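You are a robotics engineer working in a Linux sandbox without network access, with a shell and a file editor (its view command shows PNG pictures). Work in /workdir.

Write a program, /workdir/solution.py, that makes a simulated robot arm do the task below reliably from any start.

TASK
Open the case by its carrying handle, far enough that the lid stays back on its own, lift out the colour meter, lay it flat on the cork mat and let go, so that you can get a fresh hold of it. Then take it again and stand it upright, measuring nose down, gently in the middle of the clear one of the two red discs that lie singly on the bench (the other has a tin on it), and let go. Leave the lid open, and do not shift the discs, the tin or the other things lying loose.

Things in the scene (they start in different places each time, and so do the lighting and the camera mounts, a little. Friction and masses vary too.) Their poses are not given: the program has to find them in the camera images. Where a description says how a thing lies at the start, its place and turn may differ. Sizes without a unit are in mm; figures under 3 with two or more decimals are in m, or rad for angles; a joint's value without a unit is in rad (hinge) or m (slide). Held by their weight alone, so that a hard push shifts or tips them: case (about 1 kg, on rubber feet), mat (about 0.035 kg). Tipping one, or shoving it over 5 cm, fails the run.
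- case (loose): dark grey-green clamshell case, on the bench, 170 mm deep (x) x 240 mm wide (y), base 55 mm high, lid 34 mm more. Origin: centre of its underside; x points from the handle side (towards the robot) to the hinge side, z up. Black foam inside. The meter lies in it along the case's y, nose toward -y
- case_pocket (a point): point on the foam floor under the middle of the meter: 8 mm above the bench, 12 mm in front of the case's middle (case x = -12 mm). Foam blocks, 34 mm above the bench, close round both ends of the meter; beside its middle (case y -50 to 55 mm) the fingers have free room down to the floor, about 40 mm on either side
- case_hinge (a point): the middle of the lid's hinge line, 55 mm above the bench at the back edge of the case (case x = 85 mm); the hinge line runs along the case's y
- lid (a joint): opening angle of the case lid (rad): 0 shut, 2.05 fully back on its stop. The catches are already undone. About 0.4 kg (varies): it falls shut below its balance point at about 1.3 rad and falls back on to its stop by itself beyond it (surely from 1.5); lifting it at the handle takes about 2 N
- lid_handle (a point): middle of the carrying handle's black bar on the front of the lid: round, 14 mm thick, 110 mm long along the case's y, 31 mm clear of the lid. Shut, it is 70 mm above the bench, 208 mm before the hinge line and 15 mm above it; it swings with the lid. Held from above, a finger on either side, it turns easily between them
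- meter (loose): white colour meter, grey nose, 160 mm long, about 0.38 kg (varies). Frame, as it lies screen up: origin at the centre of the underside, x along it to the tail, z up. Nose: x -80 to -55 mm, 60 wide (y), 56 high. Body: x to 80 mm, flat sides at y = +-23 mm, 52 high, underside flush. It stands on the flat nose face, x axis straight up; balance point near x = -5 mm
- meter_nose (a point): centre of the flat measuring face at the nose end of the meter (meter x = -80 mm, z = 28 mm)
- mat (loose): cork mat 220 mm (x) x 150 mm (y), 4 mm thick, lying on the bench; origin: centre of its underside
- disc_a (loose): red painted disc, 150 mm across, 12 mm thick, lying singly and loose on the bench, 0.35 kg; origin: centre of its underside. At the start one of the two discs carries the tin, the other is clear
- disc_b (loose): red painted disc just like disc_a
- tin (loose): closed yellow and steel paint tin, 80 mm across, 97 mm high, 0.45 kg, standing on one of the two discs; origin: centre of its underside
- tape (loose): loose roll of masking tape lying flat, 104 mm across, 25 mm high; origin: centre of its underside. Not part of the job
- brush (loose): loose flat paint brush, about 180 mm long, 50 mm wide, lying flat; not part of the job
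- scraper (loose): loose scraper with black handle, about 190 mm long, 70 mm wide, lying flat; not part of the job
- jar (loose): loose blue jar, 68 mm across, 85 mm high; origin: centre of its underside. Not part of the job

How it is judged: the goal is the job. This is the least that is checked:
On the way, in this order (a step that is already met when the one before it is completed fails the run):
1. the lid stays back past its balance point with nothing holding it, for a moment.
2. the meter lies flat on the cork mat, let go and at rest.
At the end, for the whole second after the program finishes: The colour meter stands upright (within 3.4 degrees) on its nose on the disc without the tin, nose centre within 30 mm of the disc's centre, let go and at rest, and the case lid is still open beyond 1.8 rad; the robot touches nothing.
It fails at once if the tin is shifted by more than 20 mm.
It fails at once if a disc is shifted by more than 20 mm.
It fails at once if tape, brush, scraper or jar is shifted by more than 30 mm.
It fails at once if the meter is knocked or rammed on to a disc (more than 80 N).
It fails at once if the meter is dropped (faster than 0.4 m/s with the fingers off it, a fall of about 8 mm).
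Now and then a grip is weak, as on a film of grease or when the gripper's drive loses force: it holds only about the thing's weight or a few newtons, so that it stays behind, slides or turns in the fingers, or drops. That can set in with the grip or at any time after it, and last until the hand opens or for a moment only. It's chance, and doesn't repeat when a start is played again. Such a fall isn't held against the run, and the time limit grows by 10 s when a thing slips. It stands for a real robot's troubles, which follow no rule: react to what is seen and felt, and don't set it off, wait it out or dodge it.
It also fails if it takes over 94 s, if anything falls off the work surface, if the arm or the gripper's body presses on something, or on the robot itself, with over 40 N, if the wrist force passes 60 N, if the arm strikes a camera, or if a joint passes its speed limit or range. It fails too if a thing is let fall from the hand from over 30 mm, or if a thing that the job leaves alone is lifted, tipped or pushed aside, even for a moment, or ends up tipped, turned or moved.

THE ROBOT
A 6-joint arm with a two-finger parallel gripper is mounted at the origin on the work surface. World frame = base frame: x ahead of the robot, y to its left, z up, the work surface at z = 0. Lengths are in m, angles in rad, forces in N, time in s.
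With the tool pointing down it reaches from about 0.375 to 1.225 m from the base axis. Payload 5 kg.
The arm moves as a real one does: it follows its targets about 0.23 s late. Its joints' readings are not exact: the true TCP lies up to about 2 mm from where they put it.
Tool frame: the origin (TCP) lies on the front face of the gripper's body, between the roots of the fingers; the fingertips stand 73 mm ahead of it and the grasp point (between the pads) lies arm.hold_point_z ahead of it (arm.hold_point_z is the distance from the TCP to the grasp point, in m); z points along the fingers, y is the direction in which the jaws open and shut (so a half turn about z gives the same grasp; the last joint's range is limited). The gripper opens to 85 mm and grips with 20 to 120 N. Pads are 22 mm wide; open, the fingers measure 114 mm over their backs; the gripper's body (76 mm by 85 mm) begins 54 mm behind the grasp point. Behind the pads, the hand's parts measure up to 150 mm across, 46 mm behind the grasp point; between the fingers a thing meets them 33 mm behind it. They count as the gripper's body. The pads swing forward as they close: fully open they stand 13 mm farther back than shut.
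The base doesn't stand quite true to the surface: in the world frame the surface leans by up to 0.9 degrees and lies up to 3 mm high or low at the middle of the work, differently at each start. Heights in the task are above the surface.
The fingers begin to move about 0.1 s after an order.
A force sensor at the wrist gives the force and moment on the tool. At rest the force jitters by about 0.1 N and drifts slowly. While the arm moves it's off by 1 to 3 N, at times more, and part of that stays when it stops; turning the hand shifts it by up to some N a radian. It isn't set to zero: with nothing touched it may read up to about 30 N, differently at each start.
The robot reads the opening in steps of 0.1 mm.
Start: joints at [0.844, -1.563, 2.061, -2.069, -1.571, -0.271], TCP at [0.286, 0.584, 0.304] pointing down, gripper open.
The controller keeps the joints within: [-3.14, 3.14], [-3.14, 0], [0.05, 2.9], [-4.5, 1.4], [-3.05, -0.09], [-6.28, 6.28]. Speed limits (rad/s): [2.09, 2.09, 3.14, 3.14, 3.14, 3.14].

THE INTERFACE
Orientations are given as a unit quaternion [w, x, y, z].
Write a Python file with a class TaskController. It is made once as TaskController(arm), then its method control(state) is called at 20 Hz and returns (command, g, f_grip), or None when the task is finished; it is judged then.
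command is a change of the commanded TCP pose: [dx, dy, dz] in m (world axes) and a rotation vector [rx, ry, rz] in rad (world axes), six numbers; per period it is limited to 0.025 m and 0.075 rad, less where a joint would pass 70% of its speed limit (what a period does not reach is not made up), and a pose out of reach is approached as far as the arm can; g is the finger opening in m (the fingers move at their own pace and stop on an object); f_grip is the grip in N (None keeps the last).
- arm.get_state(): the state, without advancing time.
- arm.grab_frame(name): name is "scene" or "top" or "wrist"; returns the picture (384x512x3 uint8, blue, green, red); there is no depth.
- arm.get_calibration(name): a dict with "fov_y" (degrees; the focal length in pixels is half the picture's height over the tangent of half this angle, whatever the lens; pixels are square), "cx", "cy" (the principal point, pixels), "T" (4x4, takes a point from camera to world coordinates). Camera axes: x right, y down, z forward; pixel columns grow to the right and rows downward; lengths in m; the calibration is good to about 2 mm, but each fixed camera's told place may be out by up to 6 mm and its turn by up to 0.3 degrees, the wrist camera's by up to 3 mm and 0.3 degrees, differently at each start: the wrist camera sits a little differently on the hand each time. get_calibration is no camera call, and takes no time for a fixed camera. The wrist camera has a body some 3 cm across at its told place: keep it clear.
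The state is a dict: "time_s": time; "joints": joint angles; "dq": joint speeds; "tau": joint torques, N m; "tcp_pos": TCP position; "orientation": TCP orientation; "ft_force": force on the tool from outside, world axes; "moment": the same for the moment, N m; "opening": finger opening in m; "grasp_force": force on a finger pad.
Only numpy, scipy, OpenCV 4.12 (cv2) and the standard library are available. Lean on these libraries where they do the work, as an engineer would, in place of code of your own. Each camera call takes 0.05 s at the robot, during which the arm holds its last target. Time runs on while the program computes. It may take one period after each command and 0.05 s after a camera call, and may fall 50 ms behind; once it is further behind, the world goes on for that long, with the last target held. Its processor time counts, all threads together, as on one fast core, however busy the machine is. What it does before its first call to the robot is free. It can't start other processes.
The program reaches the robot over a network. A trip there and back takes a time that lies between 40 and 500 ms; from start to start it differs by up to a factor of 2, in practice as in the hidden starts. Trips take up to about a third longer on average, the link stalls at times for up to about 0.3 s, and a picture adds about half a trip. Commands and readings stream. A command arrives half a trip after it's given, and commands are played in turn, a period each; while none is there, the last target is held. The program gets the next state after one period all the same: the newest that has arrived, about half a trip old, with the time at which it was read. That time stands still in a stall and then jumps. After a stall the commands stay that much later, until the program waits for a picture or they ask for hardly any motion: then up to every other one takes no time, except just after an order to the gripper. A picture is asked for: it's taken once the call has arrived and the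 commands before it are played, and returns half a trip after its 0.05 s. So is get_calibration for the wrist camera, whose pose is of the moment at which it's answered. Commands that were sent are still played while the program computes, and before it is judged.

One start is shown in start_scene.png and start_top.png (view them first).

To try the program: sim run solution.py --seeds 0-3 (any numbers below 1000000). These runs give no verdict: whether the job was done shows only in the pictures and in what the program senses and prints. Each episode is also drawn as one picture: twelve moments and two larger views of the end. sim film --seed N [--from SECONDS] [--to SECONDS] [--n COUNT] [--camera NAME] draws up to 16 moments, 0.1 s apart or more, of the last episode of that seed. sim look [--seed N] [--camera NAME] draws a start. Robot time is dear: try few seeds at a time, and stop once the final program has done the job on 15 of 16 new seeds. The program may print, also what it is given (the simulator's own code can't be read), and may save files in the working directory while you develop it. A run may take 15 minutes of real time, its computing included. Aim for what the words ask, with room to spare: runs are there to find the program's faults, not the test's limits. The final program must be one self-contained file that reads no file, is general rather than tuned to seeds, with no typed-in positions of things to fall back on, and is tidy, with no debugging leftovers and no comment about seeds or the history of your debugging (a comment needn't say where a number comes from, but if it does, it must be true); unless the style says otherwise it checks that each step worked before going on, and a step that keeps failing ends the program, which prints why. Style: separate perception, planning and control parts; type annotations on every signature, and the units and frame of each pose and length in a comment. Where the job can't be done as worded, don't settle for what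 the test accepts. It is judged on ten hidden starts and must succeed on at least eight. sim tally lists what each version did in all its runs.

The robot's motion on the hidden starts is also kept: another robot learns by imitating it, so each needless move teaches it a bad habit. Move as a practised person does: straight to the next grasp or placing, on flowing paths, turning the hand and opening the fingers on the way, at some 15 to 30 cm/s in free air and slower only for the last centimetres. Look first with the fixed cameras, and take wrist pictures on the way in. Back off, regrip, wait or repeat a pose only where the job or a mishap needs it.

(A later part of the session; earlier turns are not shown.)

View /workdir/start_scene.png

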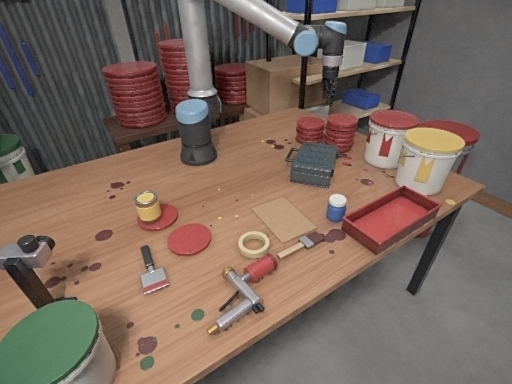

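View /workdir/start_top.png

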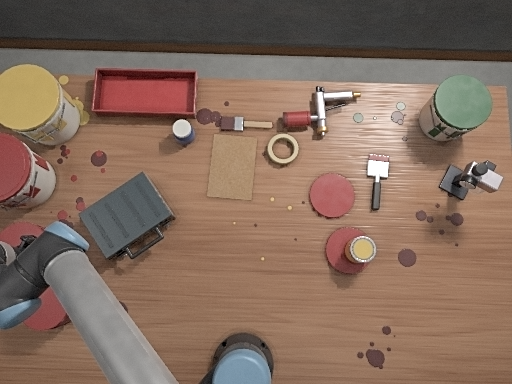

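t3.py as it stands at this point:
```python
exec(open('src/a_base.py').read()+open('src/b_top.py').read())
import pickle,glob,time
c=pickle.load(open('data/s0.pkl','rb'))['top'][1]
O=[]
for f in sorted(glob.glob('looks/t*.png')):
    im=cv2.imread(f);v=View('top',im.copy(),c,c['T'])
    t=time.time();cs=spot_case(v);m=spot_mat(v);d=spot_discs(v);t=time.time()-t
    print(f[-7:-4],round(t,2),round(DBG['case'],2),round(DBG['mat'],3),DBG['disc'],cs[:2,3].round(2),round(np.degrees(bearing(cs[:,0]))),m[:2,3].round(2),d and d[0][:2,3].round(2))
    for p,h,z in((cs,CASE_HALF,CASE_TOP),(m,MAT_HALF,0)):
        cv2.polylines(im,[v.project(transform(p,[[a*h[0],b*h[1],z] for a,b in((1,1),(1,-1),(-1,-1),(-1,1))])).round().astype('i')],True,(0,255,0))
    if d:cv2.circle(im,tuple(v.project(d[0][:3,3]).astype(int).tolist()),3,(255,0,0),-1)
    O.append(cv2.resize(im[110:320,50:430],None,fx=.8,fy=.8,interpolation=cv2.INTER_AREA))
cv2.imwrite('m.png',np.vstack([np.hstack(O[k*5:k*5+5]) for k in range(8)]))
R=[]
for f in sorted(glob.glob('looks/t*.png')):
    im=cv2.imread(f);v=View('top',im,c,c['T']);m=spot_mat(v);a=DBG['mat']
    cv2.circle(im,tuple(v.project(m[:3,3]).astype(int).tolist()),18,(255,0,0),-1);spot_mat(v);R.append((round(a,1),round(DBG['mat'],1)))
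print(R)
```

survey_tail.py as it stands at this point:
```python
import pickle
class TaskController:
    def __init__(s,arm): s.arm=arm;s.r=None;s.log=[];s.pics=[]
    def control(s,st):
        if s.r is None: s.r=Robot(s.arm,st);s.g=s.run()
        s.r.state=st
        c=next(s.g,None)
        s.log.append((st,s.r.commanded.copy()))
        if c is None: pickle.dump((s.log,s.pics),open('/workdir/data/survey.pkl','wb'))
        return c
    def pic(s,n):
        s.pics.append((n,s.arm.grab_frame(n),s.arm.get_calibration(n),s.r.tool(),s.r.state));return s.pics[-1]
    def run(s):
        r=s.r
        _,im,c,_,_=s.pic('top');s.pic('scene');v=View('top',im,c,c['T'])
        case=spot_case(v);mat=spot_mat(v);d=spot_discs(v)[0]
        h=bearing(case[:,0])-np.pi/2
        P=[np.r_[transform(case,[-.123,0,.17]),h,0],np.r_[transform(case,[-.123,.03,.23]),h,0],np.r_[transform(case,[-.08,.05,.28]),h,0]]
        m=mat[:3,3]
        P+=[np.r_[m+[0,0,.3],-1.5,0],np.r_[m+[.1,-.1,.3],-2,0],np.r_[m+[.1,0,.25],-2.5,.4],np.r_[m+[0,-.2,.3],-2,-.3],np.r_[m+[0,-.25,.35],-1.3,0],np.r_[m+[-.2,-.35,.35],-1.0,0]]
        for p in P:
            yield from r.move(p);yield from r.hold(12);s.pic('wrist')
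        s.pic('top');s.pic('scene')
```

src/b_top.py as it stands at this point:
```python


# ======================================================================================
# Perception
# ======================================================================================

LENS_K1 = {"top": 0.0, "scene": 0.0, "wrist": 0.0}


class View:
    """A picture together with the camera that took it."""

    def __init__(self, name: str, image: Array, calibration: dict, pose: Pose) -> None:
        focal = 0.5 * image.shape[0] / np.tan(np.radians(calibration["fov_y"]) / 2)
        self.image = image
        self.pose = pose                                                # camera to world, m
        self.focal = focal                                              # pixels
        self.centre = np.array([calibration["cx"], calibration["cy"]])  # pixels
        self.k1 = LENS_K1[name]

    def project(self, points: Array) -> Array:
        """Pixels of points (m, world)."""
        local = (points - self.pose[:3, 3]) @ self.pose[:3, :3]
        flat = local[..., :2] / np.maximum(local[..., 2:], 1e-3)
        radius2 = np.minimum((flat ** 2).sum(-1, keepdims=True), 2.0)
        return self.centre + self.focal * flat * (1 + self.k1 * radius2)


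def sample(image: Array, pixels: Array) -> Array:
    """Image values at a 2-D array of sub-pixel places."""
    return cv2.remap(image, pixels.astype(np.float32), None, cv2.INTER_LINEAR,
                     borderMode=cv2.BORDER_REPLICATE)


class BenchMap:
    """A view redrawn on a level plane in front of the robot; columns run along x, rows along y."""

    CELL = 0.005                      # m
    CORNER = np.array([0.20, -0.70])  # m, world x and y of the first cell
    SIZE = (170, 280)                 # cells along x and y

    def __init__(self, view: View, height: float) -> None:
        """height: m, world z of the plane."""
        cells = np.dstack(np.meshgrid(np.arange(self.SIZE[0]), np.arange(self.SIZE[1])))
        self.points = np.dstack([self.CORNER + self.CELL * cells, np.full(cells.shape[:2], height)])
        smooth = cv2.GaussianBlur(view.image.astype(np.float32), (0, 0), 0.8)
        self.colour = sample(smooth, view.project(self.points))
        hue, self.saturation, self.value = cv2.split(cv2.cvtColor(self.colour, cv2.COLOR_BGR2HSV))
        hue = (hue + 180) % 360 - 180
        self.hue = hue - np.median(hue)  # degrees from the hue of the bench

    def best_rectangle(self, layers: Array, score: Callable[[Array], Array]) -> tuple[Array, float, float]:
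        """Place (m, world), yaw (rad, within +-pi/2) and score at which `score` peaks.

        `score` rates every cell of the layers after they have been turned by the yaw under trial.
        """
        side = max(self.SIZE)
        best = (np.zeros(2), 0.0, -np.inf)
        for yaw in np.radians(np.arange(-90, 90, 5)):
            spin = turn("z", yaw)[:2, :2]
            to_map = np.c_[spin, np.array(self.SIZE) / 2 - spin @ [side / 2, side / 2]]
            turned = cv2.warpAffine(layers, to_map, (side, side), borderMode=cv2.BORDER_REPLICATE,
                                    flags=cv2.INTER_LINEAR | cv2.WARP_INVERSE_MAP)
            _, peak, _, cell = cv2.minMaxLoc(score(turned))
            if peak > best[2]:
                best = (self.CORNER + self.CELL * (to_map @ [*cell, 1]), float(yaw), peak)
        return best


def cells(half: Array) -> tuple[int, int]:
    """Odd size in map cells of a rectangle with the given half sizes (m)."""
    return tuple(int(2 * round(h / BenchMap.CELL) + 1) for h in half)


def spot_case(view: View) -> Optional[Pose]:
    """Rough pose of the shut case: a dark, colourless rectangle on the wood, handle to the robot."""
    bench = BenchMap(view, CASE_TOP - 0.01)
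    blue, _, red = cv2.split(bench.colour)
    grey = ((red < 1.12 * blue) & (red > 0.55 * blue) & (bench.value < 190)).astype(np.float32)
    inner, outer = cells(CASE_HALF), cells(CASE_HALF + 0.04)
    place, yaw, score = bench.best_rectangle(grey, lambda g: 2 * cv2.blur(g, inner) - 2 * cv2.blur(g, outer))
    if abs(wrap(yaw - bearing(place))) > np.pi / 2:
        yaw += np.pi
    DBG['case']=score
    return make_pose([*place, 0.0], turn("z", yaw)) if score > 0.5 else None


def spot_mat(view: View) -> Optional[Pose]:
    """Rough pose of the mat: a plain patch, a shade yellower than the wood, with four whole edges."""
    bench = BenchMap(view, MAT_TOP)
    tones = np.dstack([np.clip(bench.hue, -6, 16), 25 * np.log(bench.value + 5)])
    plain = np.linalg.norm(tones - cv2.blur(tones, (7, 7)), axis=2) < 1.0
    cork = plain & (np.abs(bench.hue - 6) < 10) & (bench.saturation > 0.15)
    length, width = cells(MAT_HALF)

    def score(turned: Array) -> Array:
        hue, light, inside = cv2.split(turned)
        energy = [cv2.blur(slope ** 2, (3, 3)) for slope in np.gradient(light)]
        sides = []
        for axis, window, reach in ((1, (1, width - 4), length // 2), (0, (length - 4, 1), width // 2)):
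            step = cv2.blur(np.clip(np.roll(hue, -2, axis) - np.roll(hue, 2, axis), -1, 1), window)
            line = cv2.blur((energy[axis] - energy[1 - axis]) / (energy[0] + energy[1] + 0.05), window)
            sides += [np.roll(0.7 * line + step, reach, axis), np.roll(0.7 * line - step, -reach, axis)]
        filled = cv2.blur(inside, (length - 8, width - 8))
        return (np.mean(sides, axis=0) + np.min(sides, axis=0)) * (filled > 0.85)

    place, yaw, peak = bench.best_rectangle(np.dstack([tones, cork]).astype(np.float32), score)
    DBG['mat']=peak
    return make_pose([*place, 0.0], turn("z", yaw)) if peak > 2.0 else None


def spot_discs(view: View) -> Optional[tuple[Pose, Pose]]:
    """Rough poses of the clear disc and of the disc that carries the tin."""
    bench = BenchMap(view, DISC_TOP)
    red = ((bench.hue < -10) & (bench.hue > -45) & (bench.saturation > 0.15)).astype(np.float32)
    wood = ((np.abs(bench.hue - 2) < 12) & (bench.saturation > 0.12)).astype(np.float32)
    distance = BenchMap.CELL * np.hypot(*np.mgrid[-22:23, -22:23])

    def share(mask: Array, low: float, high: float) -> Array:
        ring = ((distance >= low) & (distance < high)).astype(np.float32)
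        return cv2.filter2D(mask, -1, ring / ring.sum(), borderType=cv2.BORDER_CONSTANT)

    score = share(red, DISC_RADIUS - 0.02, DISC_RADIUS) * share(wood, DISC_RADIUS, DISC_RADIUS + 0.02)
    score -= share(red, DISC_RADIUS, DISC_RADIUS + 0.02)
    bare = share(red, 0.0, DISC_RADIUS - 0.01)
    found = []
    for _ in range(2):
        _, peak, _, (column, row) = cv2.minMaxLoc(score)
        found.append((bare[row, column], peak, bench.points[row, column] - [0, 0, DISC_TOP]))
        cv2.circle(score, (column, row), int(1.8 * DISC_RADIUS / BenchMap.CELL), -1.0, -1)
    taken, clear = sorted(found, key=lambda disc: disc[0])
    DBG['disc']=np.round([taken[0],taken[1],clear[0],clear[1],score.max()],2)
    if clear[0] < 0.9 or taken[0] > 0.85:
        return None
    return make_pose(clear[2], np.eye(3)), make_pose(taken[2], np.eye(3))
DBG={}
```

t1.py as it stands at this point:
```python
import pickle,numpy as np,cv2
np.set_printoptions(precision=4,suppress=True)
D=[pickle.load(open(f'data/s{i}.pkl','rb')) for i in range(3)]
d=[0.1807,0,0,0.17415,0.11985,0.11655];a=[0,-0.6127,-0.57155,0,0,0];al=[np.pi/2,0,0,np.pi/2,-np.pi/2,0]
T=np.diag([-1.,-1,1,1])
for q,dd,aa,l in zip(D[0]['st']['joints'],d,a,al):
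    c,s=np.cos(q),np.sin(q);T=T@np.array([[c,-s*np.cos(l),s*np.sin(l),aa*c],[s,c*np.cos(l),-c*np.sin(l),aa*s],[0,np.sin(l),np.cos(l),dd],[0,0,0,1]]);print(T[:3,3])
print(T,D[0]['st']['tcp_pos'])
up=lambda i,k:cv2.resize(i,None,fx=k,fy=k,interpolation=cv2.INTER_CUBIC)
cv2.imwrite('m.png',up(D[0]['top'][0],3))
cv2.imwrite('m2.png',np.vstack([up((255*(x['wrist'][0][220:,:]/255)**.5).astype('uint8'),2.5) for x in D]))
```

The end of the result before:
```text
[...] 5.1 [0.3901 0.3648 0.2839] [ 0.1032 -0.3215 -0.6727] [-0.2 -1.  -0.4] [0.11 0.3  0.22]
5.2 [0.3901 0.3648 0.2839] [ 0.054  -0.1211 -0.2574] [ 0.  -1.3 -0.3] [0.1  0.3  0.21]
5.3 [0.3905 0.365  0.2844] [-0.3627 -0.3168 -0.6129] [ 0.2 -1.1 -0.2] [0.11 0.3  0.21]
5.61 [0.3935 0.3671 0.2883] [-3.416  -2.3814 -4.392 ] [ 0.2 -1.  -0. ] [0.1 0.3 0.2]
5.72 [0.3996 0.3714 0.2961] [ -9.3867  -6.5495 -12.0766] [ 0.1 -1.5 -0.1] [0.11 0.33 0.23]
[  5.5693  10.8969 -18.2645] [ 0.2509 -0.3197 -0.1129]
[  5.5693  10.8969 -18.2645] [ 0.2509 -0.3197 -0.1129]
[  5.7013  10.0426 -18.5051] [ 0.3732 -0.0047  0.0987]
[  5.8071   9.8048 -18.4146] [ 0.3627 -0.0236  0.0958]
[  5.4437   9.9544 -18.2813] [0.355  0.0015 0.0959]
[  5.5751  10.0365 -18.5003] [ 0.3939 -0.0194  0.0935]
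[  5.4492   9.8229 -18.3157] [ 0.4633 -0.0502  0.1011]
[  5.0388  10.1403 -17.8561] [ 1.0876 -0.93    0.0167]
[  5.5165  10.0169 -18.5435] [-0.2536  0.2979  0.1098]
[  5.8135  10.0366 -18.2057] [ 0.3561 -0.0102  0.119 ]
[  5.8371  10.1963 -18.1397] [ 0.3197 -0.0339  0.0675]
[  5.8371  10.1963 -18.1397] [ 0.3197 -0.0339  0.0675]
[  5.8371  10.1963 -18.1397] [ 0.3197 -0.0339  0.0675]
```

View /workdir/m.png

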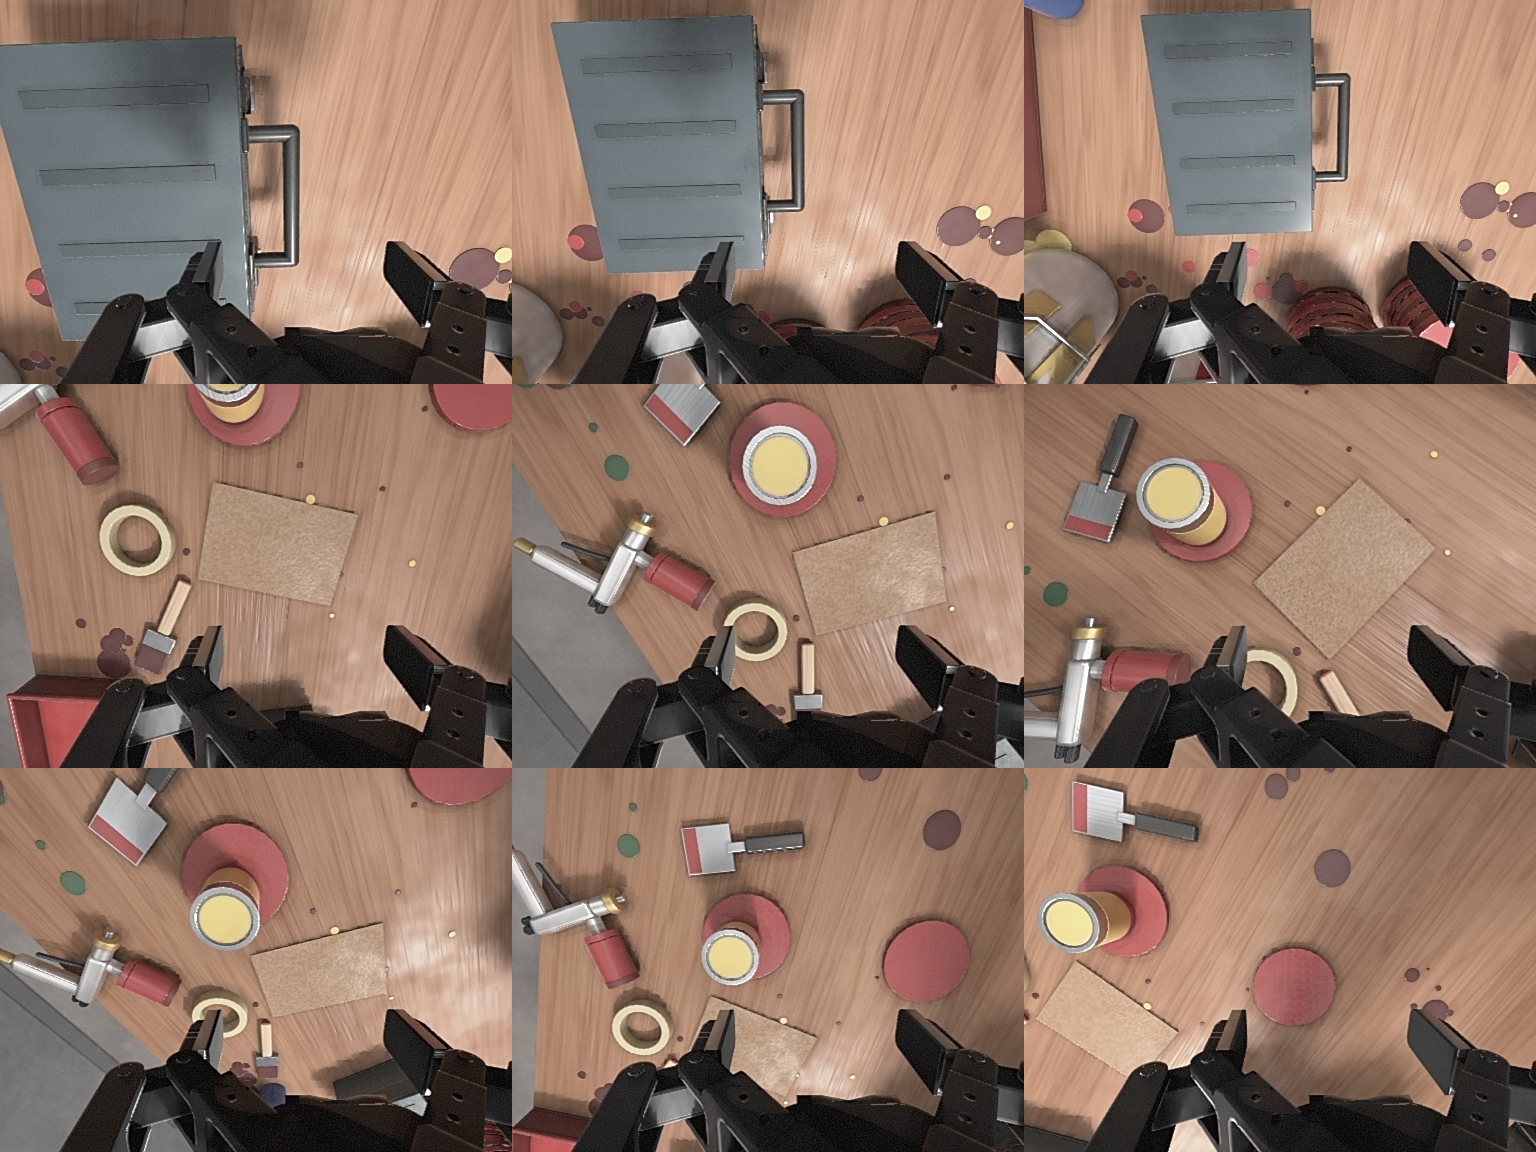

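```bash
cd /workdir; cat > calib.py <<'E'
exec(open('src/a_base.py').read()+open('src/b_top.py').read())
import pickle
np.set_printoptions(precision=4,suppress=True,linewidth=200)
L,P=pickle.load(open('data/survey.pkl','rb'))
N=['wrist','top','scene']
def cam(p,x):
    c=x[3+9*N.index(p[0]):][:9]
    T=p[2]['T']@make_pose(c[:3],Rotation.from_rotvec(c[3:6]).as_matrix())
    return T,192/np.tan(np.radians(p[2]['fov_y'])/2)*(1+c[8]),np.array([p[2]['cx'],p[2]['cy']]),c[6],c[7]
def proj(p,x,X):
    T,f,c,k1,k2=cam(p,x);l=(X-T[:3,3])@T[:3,:3];u=l[...,:2]/np.maximum(l[...,2:],1e-3);r=np.minimum((u*u).sum(-1,keepdims=True),2)
    return c+f*u*(1+k1*r+k2*r*r)
def back(p,x,px):
    T,f,c,k1,k2=cam(p,x);d=(px-c)/f;u=d
    for _ in range(12):r=(u*u).sum(-1,keepdims=True);u=d/(1+k1*r+k2*r*r)
    ray=np.c_[u,np.ones(len(u))]@T[:3,:3].T;n=np.array([-x[1],-x[2],1])
    return T[:3,3]+ray*((x[0]-.5*x[1]-T[:3,3]@n)/(ray@n))[:,None]
x=np.zeros(30);res=.0015
sig=np.r_[.003,.01,.01,np.tile([.004]*3+[.004]*3+[.2,1e-5,1e-5],3)]
for it in range(4):
    if it==3: sig[[10,19,28]]=.05;sig[[11,20,29]]=.01
    pl=lambda g:np.concatenate([g,(x[0]+x[1]*(g[...,:1]-.5)+x[2]*g[...,1:])],-1)
    G=pl(np.dstack(np.meshgrid(np.arange(700)*res,np.arange(1100)*res-.8)))
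    R=[]
    for p in P:
        px=proj(p,x,G);g=sample(cv2.cvtColor(p[1],6),px).astype('f');col=sample(p[1],px).astype('f')
        m=(px[...,0]>2)&(px[...,0]<509)&(px[...,1]>2)&(px[...,1]<381)&(col[...,2]>1.15*col[...,0])&(col[...,2]>60)
        g=np.log(g+5);g=cv2.GaussianBlur(g,(0,0),1.5)-cv2.GaussianBlur(g,(0,0),5)
        R.append((np.clip(128+g*500,0,255).astype('uint8'),cv2.erode(m.astype('uint8'),np.ones((27,27)))))
    M=[]
    for i in range(len(P)):
        for j in range(i):
            if P[i][0]==P[j][0]!='wrist':continue
            a=cv2.goodFeaturesToTrack(R[i][0],80,.002,15,mask=R[i][1]&R[j][1],blockSize=11)
            if a is None:continue
            b,ok,e=cv2.calcOpticalFlowPyrLK(R[i][0],R[j][0],a,None,winSize=(23,23),maxLevel=2 if it<2 else 0)
            k=[n for n in range(len(a)) if ok[n] and np.corrcoef(cv2.getRectSubPix(R[i][0],(23,23),a[n,0]).ravel(),cv2.getRectSubPix(R[j][0],(23,23),b[n,0]).ravel())[0,1]>.92]
            if k:M.append((i,j,proj(P[i],x,pl(a[k,0]*res-[0,.8])),proj(P[j],x,pl(b[k,0]*res-[0,.8]))))
    f=lambda x:np.concatenate([(back(P[i],x,a)-back(P[j],x,b))[:,:2].ravel()/.0007 for i,j,a,b in M]+[np.tile(x/sig/3,9)])
    o=least_squares(f,x,loss='cauchy',x_scale=sig);x=o.x
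    print(len(o.fun),np.median(abs(o.fun))*.7,x[:3]);print(x[3:].reshape(3,9))
E
python3 calib.py 2>&1 | grep -v -i warn
```

```text
  c /= stddev[:, None]
  c /= stddev[None, :]
2430 0.46286678204046633 [0.0065 0.0048 0.005 ]
[[-0.0008 -0.0004  0.0001  0.0058  0.0025  0.0086  0.0023 -0.      0.    ]
 [-0.0052 -0.0014  0.0048 -0.0015  0.0022 -0.0066  0.0035  0.      0.    ]
 [ 0.006  -0.0048  0.0179 -0.0067 -0.0071  0.0017 -0.011   0.     -0.    ]]
2450 0.4564191842779362 [0.0065 0.0047 0.0049]
[[-0.0008 -0.0004  0.0002  0.0058  0.0028  0.0087  0.0016 -0.      0.    ]
 [-0.0063 -0.0026  0.0046 -0.0024  0.0028 -0.0066  0.0044  0.      0.    ]
 [ 0.0063 -0.0045  0.0182 -0.0065 -0.0073  0.0021 -0.0119  0.     -0.    ]]
2624 0.4640536529145079 [0.0065 0.0045 0.0044]
[[-0.0009 -0.0005  0.0002  0.0056  0.0027  0.0087  0.0019 -0.      0.    ]
 [-0.0056 -0.0013  0.0052 -0.0015  0.0024 -0.0067  0.0021  0.      0.    ]
 [ 0.0068 -0.0046  0.0178 -0.0067 -0.0076  0.0029 -0.0105  0.     -0.    ]]
2618 0.44279551451747995 [0.0071 0.0024 0.0058]
[[-0.0014 -0.0015 -0.0057  0.0032  0.0035  0.0091  0.0007 -0.0029  0.0131]
 [-0.004  -0.004   0.0014 -0.0031  0.0014 -0.0062  0.0007  0.0068  0.0025]
 [ 0.0022 -0.0049  0.024  -0.0063 -0.0012  0.002   0.0499 -0.0747 -0.0244]]
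```

```bash
cd /workdir; python3 - <<'E'
s=open('src/b_top.py').read()
a=s.index('LENS_K1 =');b=s.index('def sample')
s=s[:a]+'''@dataclass
class Block:
    """A box between two corners (m) of the frame that `pose` places."""

    low: Sequence[float]
    high: Sequence[float]
    pose: Pose = field(default_factory=lambda: np.eye(4))

    def at(self, pose: Pose) -> Block:
        """The same box carried by a thing at `pose`."""
        return Block(self.low, self.high, pose @ self.pose)

    def hides(self, eye: Array, points: Array) -> Array:
        """Which of the points cannot be seen from the eye (all m, parent frame)."""
        inverse = np.linalg.inv(self.pose)
        start = transform(inverse, eye)
        ray = transform(inverse, points) - start + 1e-12
        a, b = (np.add(self.low, 1e-4) - start) / ray, (np.subtract(self.high, 1e-4) - start) / ray
        enter, leave = np.minimum(a, b).max(-1), np.maximum(a, b).min(-1)
        return (enter < leave) & (enter < 1) & (leave > 0)


class View:
    """A picture, the pinhole camera that took it, and boxes (world) known to be in its way."""

    def __init__(self, image: Array, calibration: dict, pose: Pose, screens: Sequence[Block] = ()) -> None:
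        self.image = image
        self.pose = pose  # camera to world, m
        self.eye = pose[:3, 3]
        self.focal = 0.5 * image.shape[0] / np.tan(np.radians(calibration["fov_y"]) / 2)  # pixels
        self.centre = np.array([calibration["cx"], calibration["cy"]])                    # pixels
        self.screens = list(screens)

    def project(self, points: Array) -> Array:
        """Pixels of points (m, world)."""
        local = (points - self.eye) @ self.pose[:3, :3]
        return self.centre + self.focal * local[..., :2] / np.maximum(local[..., 2:], 1e-3)

    def sees(self, points: Array, solids: Sequence[Block] = ()) -> Array:
        """Which points (m, world) are in the picture and not behind a screen or one of the solids."""
        pixels = self.project(points)
        seen = ((pixels > 3) & (pixels < np.array(self.image.shape[1::-1]) - 4)).all(-1)
        for block in [*self.screens, *solids]:
            seen &= ~block.hides(self.eye, points)
        return seen


'''+s[b:]
open('src/b_top.py','w').write(s)
E
cat >> src/a_base.py <<'E'


def fingertip_z(opening: float) -> float:
    """Tool z (m) of the fingertips, which swing forward as the opening (m) closes."""
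    return 0.016 + float(np.sqrt(0.057 ** 2 - (opening / 2 - 0.006) ** 2))
E
cat > src/c_fit.py <<'E'


# An outline maps a thing's pose to the visible points on its silhouette (m, world), their unit
# tangents, and vectors that point out of the thing.
Outline = Callable[[Pose], tuple[Array, Array, Array]]


def line_points(start: Array, end: Array, outward: Array, spacing: float) -> Array:
    """Rows of point, tangent and outward vector along a straight edge (m)."""
    length = np.linalg.norm(end - start)
    count = max(2, int(length / spacing))
    points = start + (np.arange(count)[:, None] + 1) / (count + 1) * (end - start)
    return np.c_[points, np.tile(np.r_[(end - start) / length, outward], (count, 1))]


def block_edges(block: Block, eye: Array, spacing: float) -> list[Array]:
    """`line_points` of each silhouette edge of a box as seen from the eye (m, world)."""
    bounds = np.array([block.low, block.high])
    local_eye = transform(np.linalg.inv(block.pose), eye)
    facing = np.array([local_eye < bounds[0], local_eye > bounds[1]])
    edges = []
    for along, i, j in product(range(3), (0, 1), (0, 1)):
        u, v = (along + 1) % 3, (along + 2) % 3
        if facing[i, u] != facing[j, v]:
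            ends, outward = bounds.copy(), np.zeros(3)
            ends[:, [u, v]] = bounds[i, u], bounds[j, v]
            outward[[u, v]] = 2 * i - 1, 2 * j - 1
            edges.append(line_points(*transform(block.pose, ends), block.pose[:3, :3] @ outward, spacing))
    return edges


def visible_part(view: View, edges: Sequence[Array], solids: Sequence[Block] = ()) -> tuple[Array, Array, Array]:
    """Points, tangents and outward vectors of those rows of the edges that the view can see."""
    rows = np.vstack(edges)
    return tuple(np.hsplit(rows[view.sees(rows[:, :3], solids)], 3))


def solid_outline(view: View, blocks: Sequence[Block], spacing: float) -> Outline:
    """Outline of a thing made of boxes, with points `spacing` (m) apart."""
    def outline(pose: Pose) -> tuple[Array, Array, Array]:
        placed = [block.at(pose) for block in blocks]
        return visible_part(view, [e for block in placed for e in block_edges(block, view.eye, spacing)], placed)
    return outline


def unit(vectors: Array) -> Array:
    """Vectors scaled to length one."""
    return vectors / (np.linalg.norm(vectors, axis=-1, keepdims=True) + 1e-12)


def nearest_steps(image: Array, pixels: Array, normals: Array, reach: int) -> tuple[Array, Array]:
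    """Offset (pixels along each normal) and strength of the clearest step within `reach` pixels.

    In a one-channel image only falling steps count; in a colour image any step does.
    """
    offsets = np.arange(-reach - 1, reach + 1.01, 0.25)
    profiles = sample(image, pixels[:, None] + offsets[:, None] * normals[:, None])
    steps, offsets = profiles[:, :-8] - profiles[:, 8:], offsets[4:-4]
    if steps.ndim == 3:
        steps = np.linalg.norm(steps, axis=2)
    best = np.argmax(steps * (1 - 0.3 * (offsets / max(reach, 4)) ** 2), axis=1)
    strength = steps[np.arange(len(best)), best]
    weights = np.maximum(steps - 0.7 * strength[:, None], 1e-9) * (np.abs(offsets - offsets[best, None]) <= 1.5)
    return weights @ offsets / weights.sum(1), strength


def nudged(pose: Pose, change: Array) -> Pose:
    """The pose after a shift (m) and a rotation vector (rad), both in its own frame."""
    return pose @ make_pose(change[:3], cv2.Rodrigues(change[3:])[0])


def fit_outline(view: View, outline: Outline, likeness: Array, guess: Pose, slack: Sequence[float],
                reach: int) -> tuple[Pose, float]:
    """Pose that lays the outline on the picture, and the share of the outline that met an edge.

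    likeness: an image that is near 1 on the thing and near 0 round it; it pulls the outline in from
    up to `reach` pixels away, after which the sharp edges of the picture itself take over.
    slack: how far the guess may be off, along (m) and about (rad) its own axes.
    """
    colour = cv2.GaussianBlur(view.image.astype(np.float32) / 128, (0, 0), 0.6)
    likeness = cv2.GaussianBlur(likeness.astype(np.float32), (0, 0), 0.8)
    slack, amounts, support = np.array(slack), np.zeros(6), 0.0
    for image, span in ((likeness, reach), (likeness, reach // 2), (likeness, 4), (colour, 2), (colour, 2)):
        pose = nudged(guess, amounts * slack)
        points, tangents, outward = outline(pose)
        if len(points) < 8:
            return guess, 0.0
        pixels = view.project(points)
        normals = unit(view.project(points + 1e-4 * tangents) - pixels)[:, ::-1] * [1, -1]
        normals *= np.sign(((view.project(points + 1e-4 * outward) - pixels) * normals).sum(1, keepdims=True))
        offsets, strength = nearest_steps(image, pixels, normals, span)
        found, own = strength > 0.08, transform(np.linalg.inv(pose), points)

        def misses(trial: Array) -> Array:
            moved = view.project(transform(nudged(guess, trial * slack), own)) - pixels
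            return ((moved * normals).sum(1) - offsets)[found]

        def cost(trial: Array) -> Array:
            miss, scale = misses(trial), span / 4
            return np.r_[np.sign(miss) * scale * np.sqrt(np.log1p((miss / scale) ** 2)), trial]

        amounts = least_squares(cost, amounts, ftol=1e-4, max_nfev=15).x
        support = float((np.abs(misses(amounts)) < 1.0).sum() / len(points))
    return nudged(guess, amounts * slack), support


def greyness(view: View) -> Array:
    """1 where the picture is colourless or cool, 0 on wood, cork and red paint."""
    blue, _, red = cv2.split(cv2.GaussianBlur(view.image.astype(np.float32), (0, 0), 0.7))
    return np.clip((0.17 - (red - blue) / (red + blue + 20)) / 0.12, 0, 1)


def hand_screens(opening: float) -> list[Block]:
    """Generous boxes (tool frame) round the parts of the hand that the wrist camera sees."""
    tip, half = fingertip_z(opening), opening / 2
    return [Block([-0.013, half - 0.001, 0], [0.013, half + 0.017, tip + 0.002]),
            Block([-0.013, -half - 0.017, 0], [0.013, -half + 0.001, tip + 0.002]),
            Block([-0.021, half, -0.02], [0.021, 0.075, tip - 0.036]),
            Block([-0.021, -0.075, -0.02], [0.021, -half, tip - 0.036]),
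            Block([-0.026, -0.075, -0.06], [0.026, 0.075, 0.0])]


def fit_fingers(view: View, tool: Pose, opening: float) -> tuple[Pose, float]:
    """TCP pose (world) at which the wrist view shows the open finger pads, and the fit's support."""
    tip, half = fingertip_z(opening), opening / 2
    pads = [Block([-0.011, half, tip - 0.0375], [0.011, half + PAD, tip]),
            Block([-0.011, -half - PAD, tip - 0.0375], [0.011, -half, tip])]
    view.screens = [Block([-0.016, -0.075, -0.02], [0.016, 0.075, tip - 0.032], tool)]
    darkness = 1 - view.image[..., 2] / 200
    return fit_outline(view, solid_outline(view, pads, 0.0012), darkness, tool, [0.003] * 3 + [0.002] * 3, 10)
PAD=0.0075

def fit_case(view: View, guess: Pose) -> tuple[Pose, float]:
    """Pose of the shut case from its lid and handle bar, and the fit's support."""
    lid = Block([*-CASE_HALF, CASE_RIM], [*CASE_HALF, CASE_TOP])

    def outline(pose: Pose) -> tuple[Array, Array, Array]:
        ends = transform(pose, HANDLE + [[0, -0.04, 0], [0, 0.04, 0]])
        across = unit(np.cross(pose[:3, 1], ends[0] - view.eye))
        bar = [line_points(*(ends + HANDLE_RADIUS * side), side, 0.005) for side in (across, -across)]
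        return visible_part(view, block_edges(lid.at(pose), view.eye, 0.005) + bar)

    return fit_outline(view, outline, greyness(view), guess, [0.02, 0.02, 0.006, 0.008, 0.008, 0.1], 28)


def fit_disc(view: View, guess: Pose) -> tuple[Pose, float]:
    """Pose of a disc from the rim of its top face, and the fit's support."""
    angles = np.linspace(0, 2 * np.pi, 120, endpoint=False)
    radial = np.c_[np.cos(angles), np.sin(angles), np.zeros(len(angles))]

    def outline(pose: Pose) -> tuple[Array, Array, Array]:
        points = pose[:3, 3] + DISC_RADIUS * radial
        points[:, 2] += DISC_TOP * (((view.eye - points) * radial).sum(1) < 0)
        return visible_part(view, [np.c_[points, np.cross([0, 0, 1], radial), radial]])

    blue, green, red = cv2.split(cv2.GaussianBlur(view.image.astype(np.float32), (0, 0), 0.7))
    redness = np.clip(((red - green) / (np.abs(red - blue) + 8) - 0.55) / 0.3, 0, 1)
    return fit_outline(view, outline, redness, guess, [0.015, 0.015, 0.006, 0, 0, 0], 24)
E
cat > viz.py <<'E'
def draw(view,pts,k=2,col=(0,255,0),im=None):
    if im is None: im=cv2.resize(view.image,None,fx=k,fy=k,interpolation=cv2.INTER_CUBIC)
    for p in view.project(pts): cv2.circle(im,(int((p[0]+.5)*k*16-8),int((p[1]+.5)*k*16-8)),14,col,-1,cv2.LINE_AA,4)
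    return im
_fo=fit_outline;LAST={}
def fit_outline(view,outline,likeness,guess,slack,reach):
    r=_fo(view,outline,likeness,guess,slack,reach);LAST.update(p=outline(r[0])[0],g=outline(guess)[0],l=likeness);return r
def show(T):return np.r_[T[:3,3]*1e3,Rotation.from_matrix(T[:3,:3]).as_euler('xyz',degrees=True)].round(1)
E
cat > t4.py <<'E'
exec(''.join(open(f).read() for f in('src/a_base.py','src/b_top.py','src/c_fit.py','viz.py')))
import pickle,time
np.set_printoptions(precision=4,suppress=True,linewidth=200)
L,P=pickle.load(open('data/survey.pkl','rb'))
W=[p for p in P if p[0]=='wrist'];O=[]
for i in range(3):
    d=pickle.load(open(f'data/s{i}.pkl','rb'));st=d['st'];W.append(('wrist',*d['wrist'],make_pose(st['tcp_pos'],Rotation.from_quat(st['orientation'],scalar_first=True).as_matrix()),st))
V=[]
for _,im,c,tool,st in W:
    v=View(im,c,c['T']);T,s=fit_fingers(v,tool,st['opening']);print(show(np.linalg.inv(tool)@T),round(s,2))
    O.append(draw(v,LAST['p'],3)[690:1000,540:1400])
    V.append(View(im,c,tool@np.linalg.inv(T)@c['T'],[b.at(tool) for b in hand_screens(st['opening'])]))
cv2.imwrite('m2.png',np.vstack([np.hstack(O[k:k+2]) for k in (0,8,10)]))
top=View(P[0][1],P[0][2],P[0][2]['T']);g=spot_case(top);print(show(g));O=[]
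for v in V[:3]:
    t=time.time();T,s=fit_case(v,g);print(show(T),s,time.time()-t);O.append(draw(v,LAST['p']))
g=spot_discs(top)[0];print(show(g))
for v in V[7:9]:
    T,s=fit_disc(v,g);print(show(T),s);O.append(draw(v,LAST['p']))
cv2.imwrite('m.png',np.hstack([O[1],O[3]]))
E
python3 t4.py
```

View /workdir/m.png

View /workdir/m2.png

```text
[-2.8  1.  -0.9 -0.  -0.   0. ] 0.69
[-3.1  1.1 -2.7  0.  -0.  -0.1] 0.71
[-6.3 -0.3  3.1  0.  -0.  -0. ] 0.81
[-2.9  1.1 -2.5  0.  -0.  -0. ] 0.7
[-1.5 -0.6 -4.3  0.  -0.  -0. ] 0.57
[-3.1  1.1 -2.6  0.  -0.  -0.1] 0.67
[-1.1 -0.8 -4.6 -0.  -0.   0. ] 0.55
[-2.9  1.1 -2.8  0.  -0.  -0.1] 0.79
[-3.3  1.  -1.7  0.  -0.  -0.1] 0.94
[-3.5  0.7 -1.5  0.  -0.  -0.1] 0.69
[-2.4 -2.1 -2.6  0.  -0.  -0.1] 0.79
[-3.8  0.3 -1.3  0.  -0.  -0. ] 0.92
[516.4 356.6   0.    0.    0.   10. ]
[513.6 358.6   4.8   0.5   0.   12.1] 0.7412587412587412 0.029994964599609375
[513.8 358.2   2.9   0.5   0.1  12. ] 0.7333333333333333 0.025885820388793945
[513.5 354.1   8.4   0.2   0.   11.9] 0.845360824742268 0.023915529251098633
[ 285. -320.    0.    0.    0.    0.]
[ 278.  -316.5  -13.8    0.     0.     0. ] 0.7833333333333333
[ 283.6 -312.8  -10.2    0.     0.     0. ] 0.9166666666666666
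```

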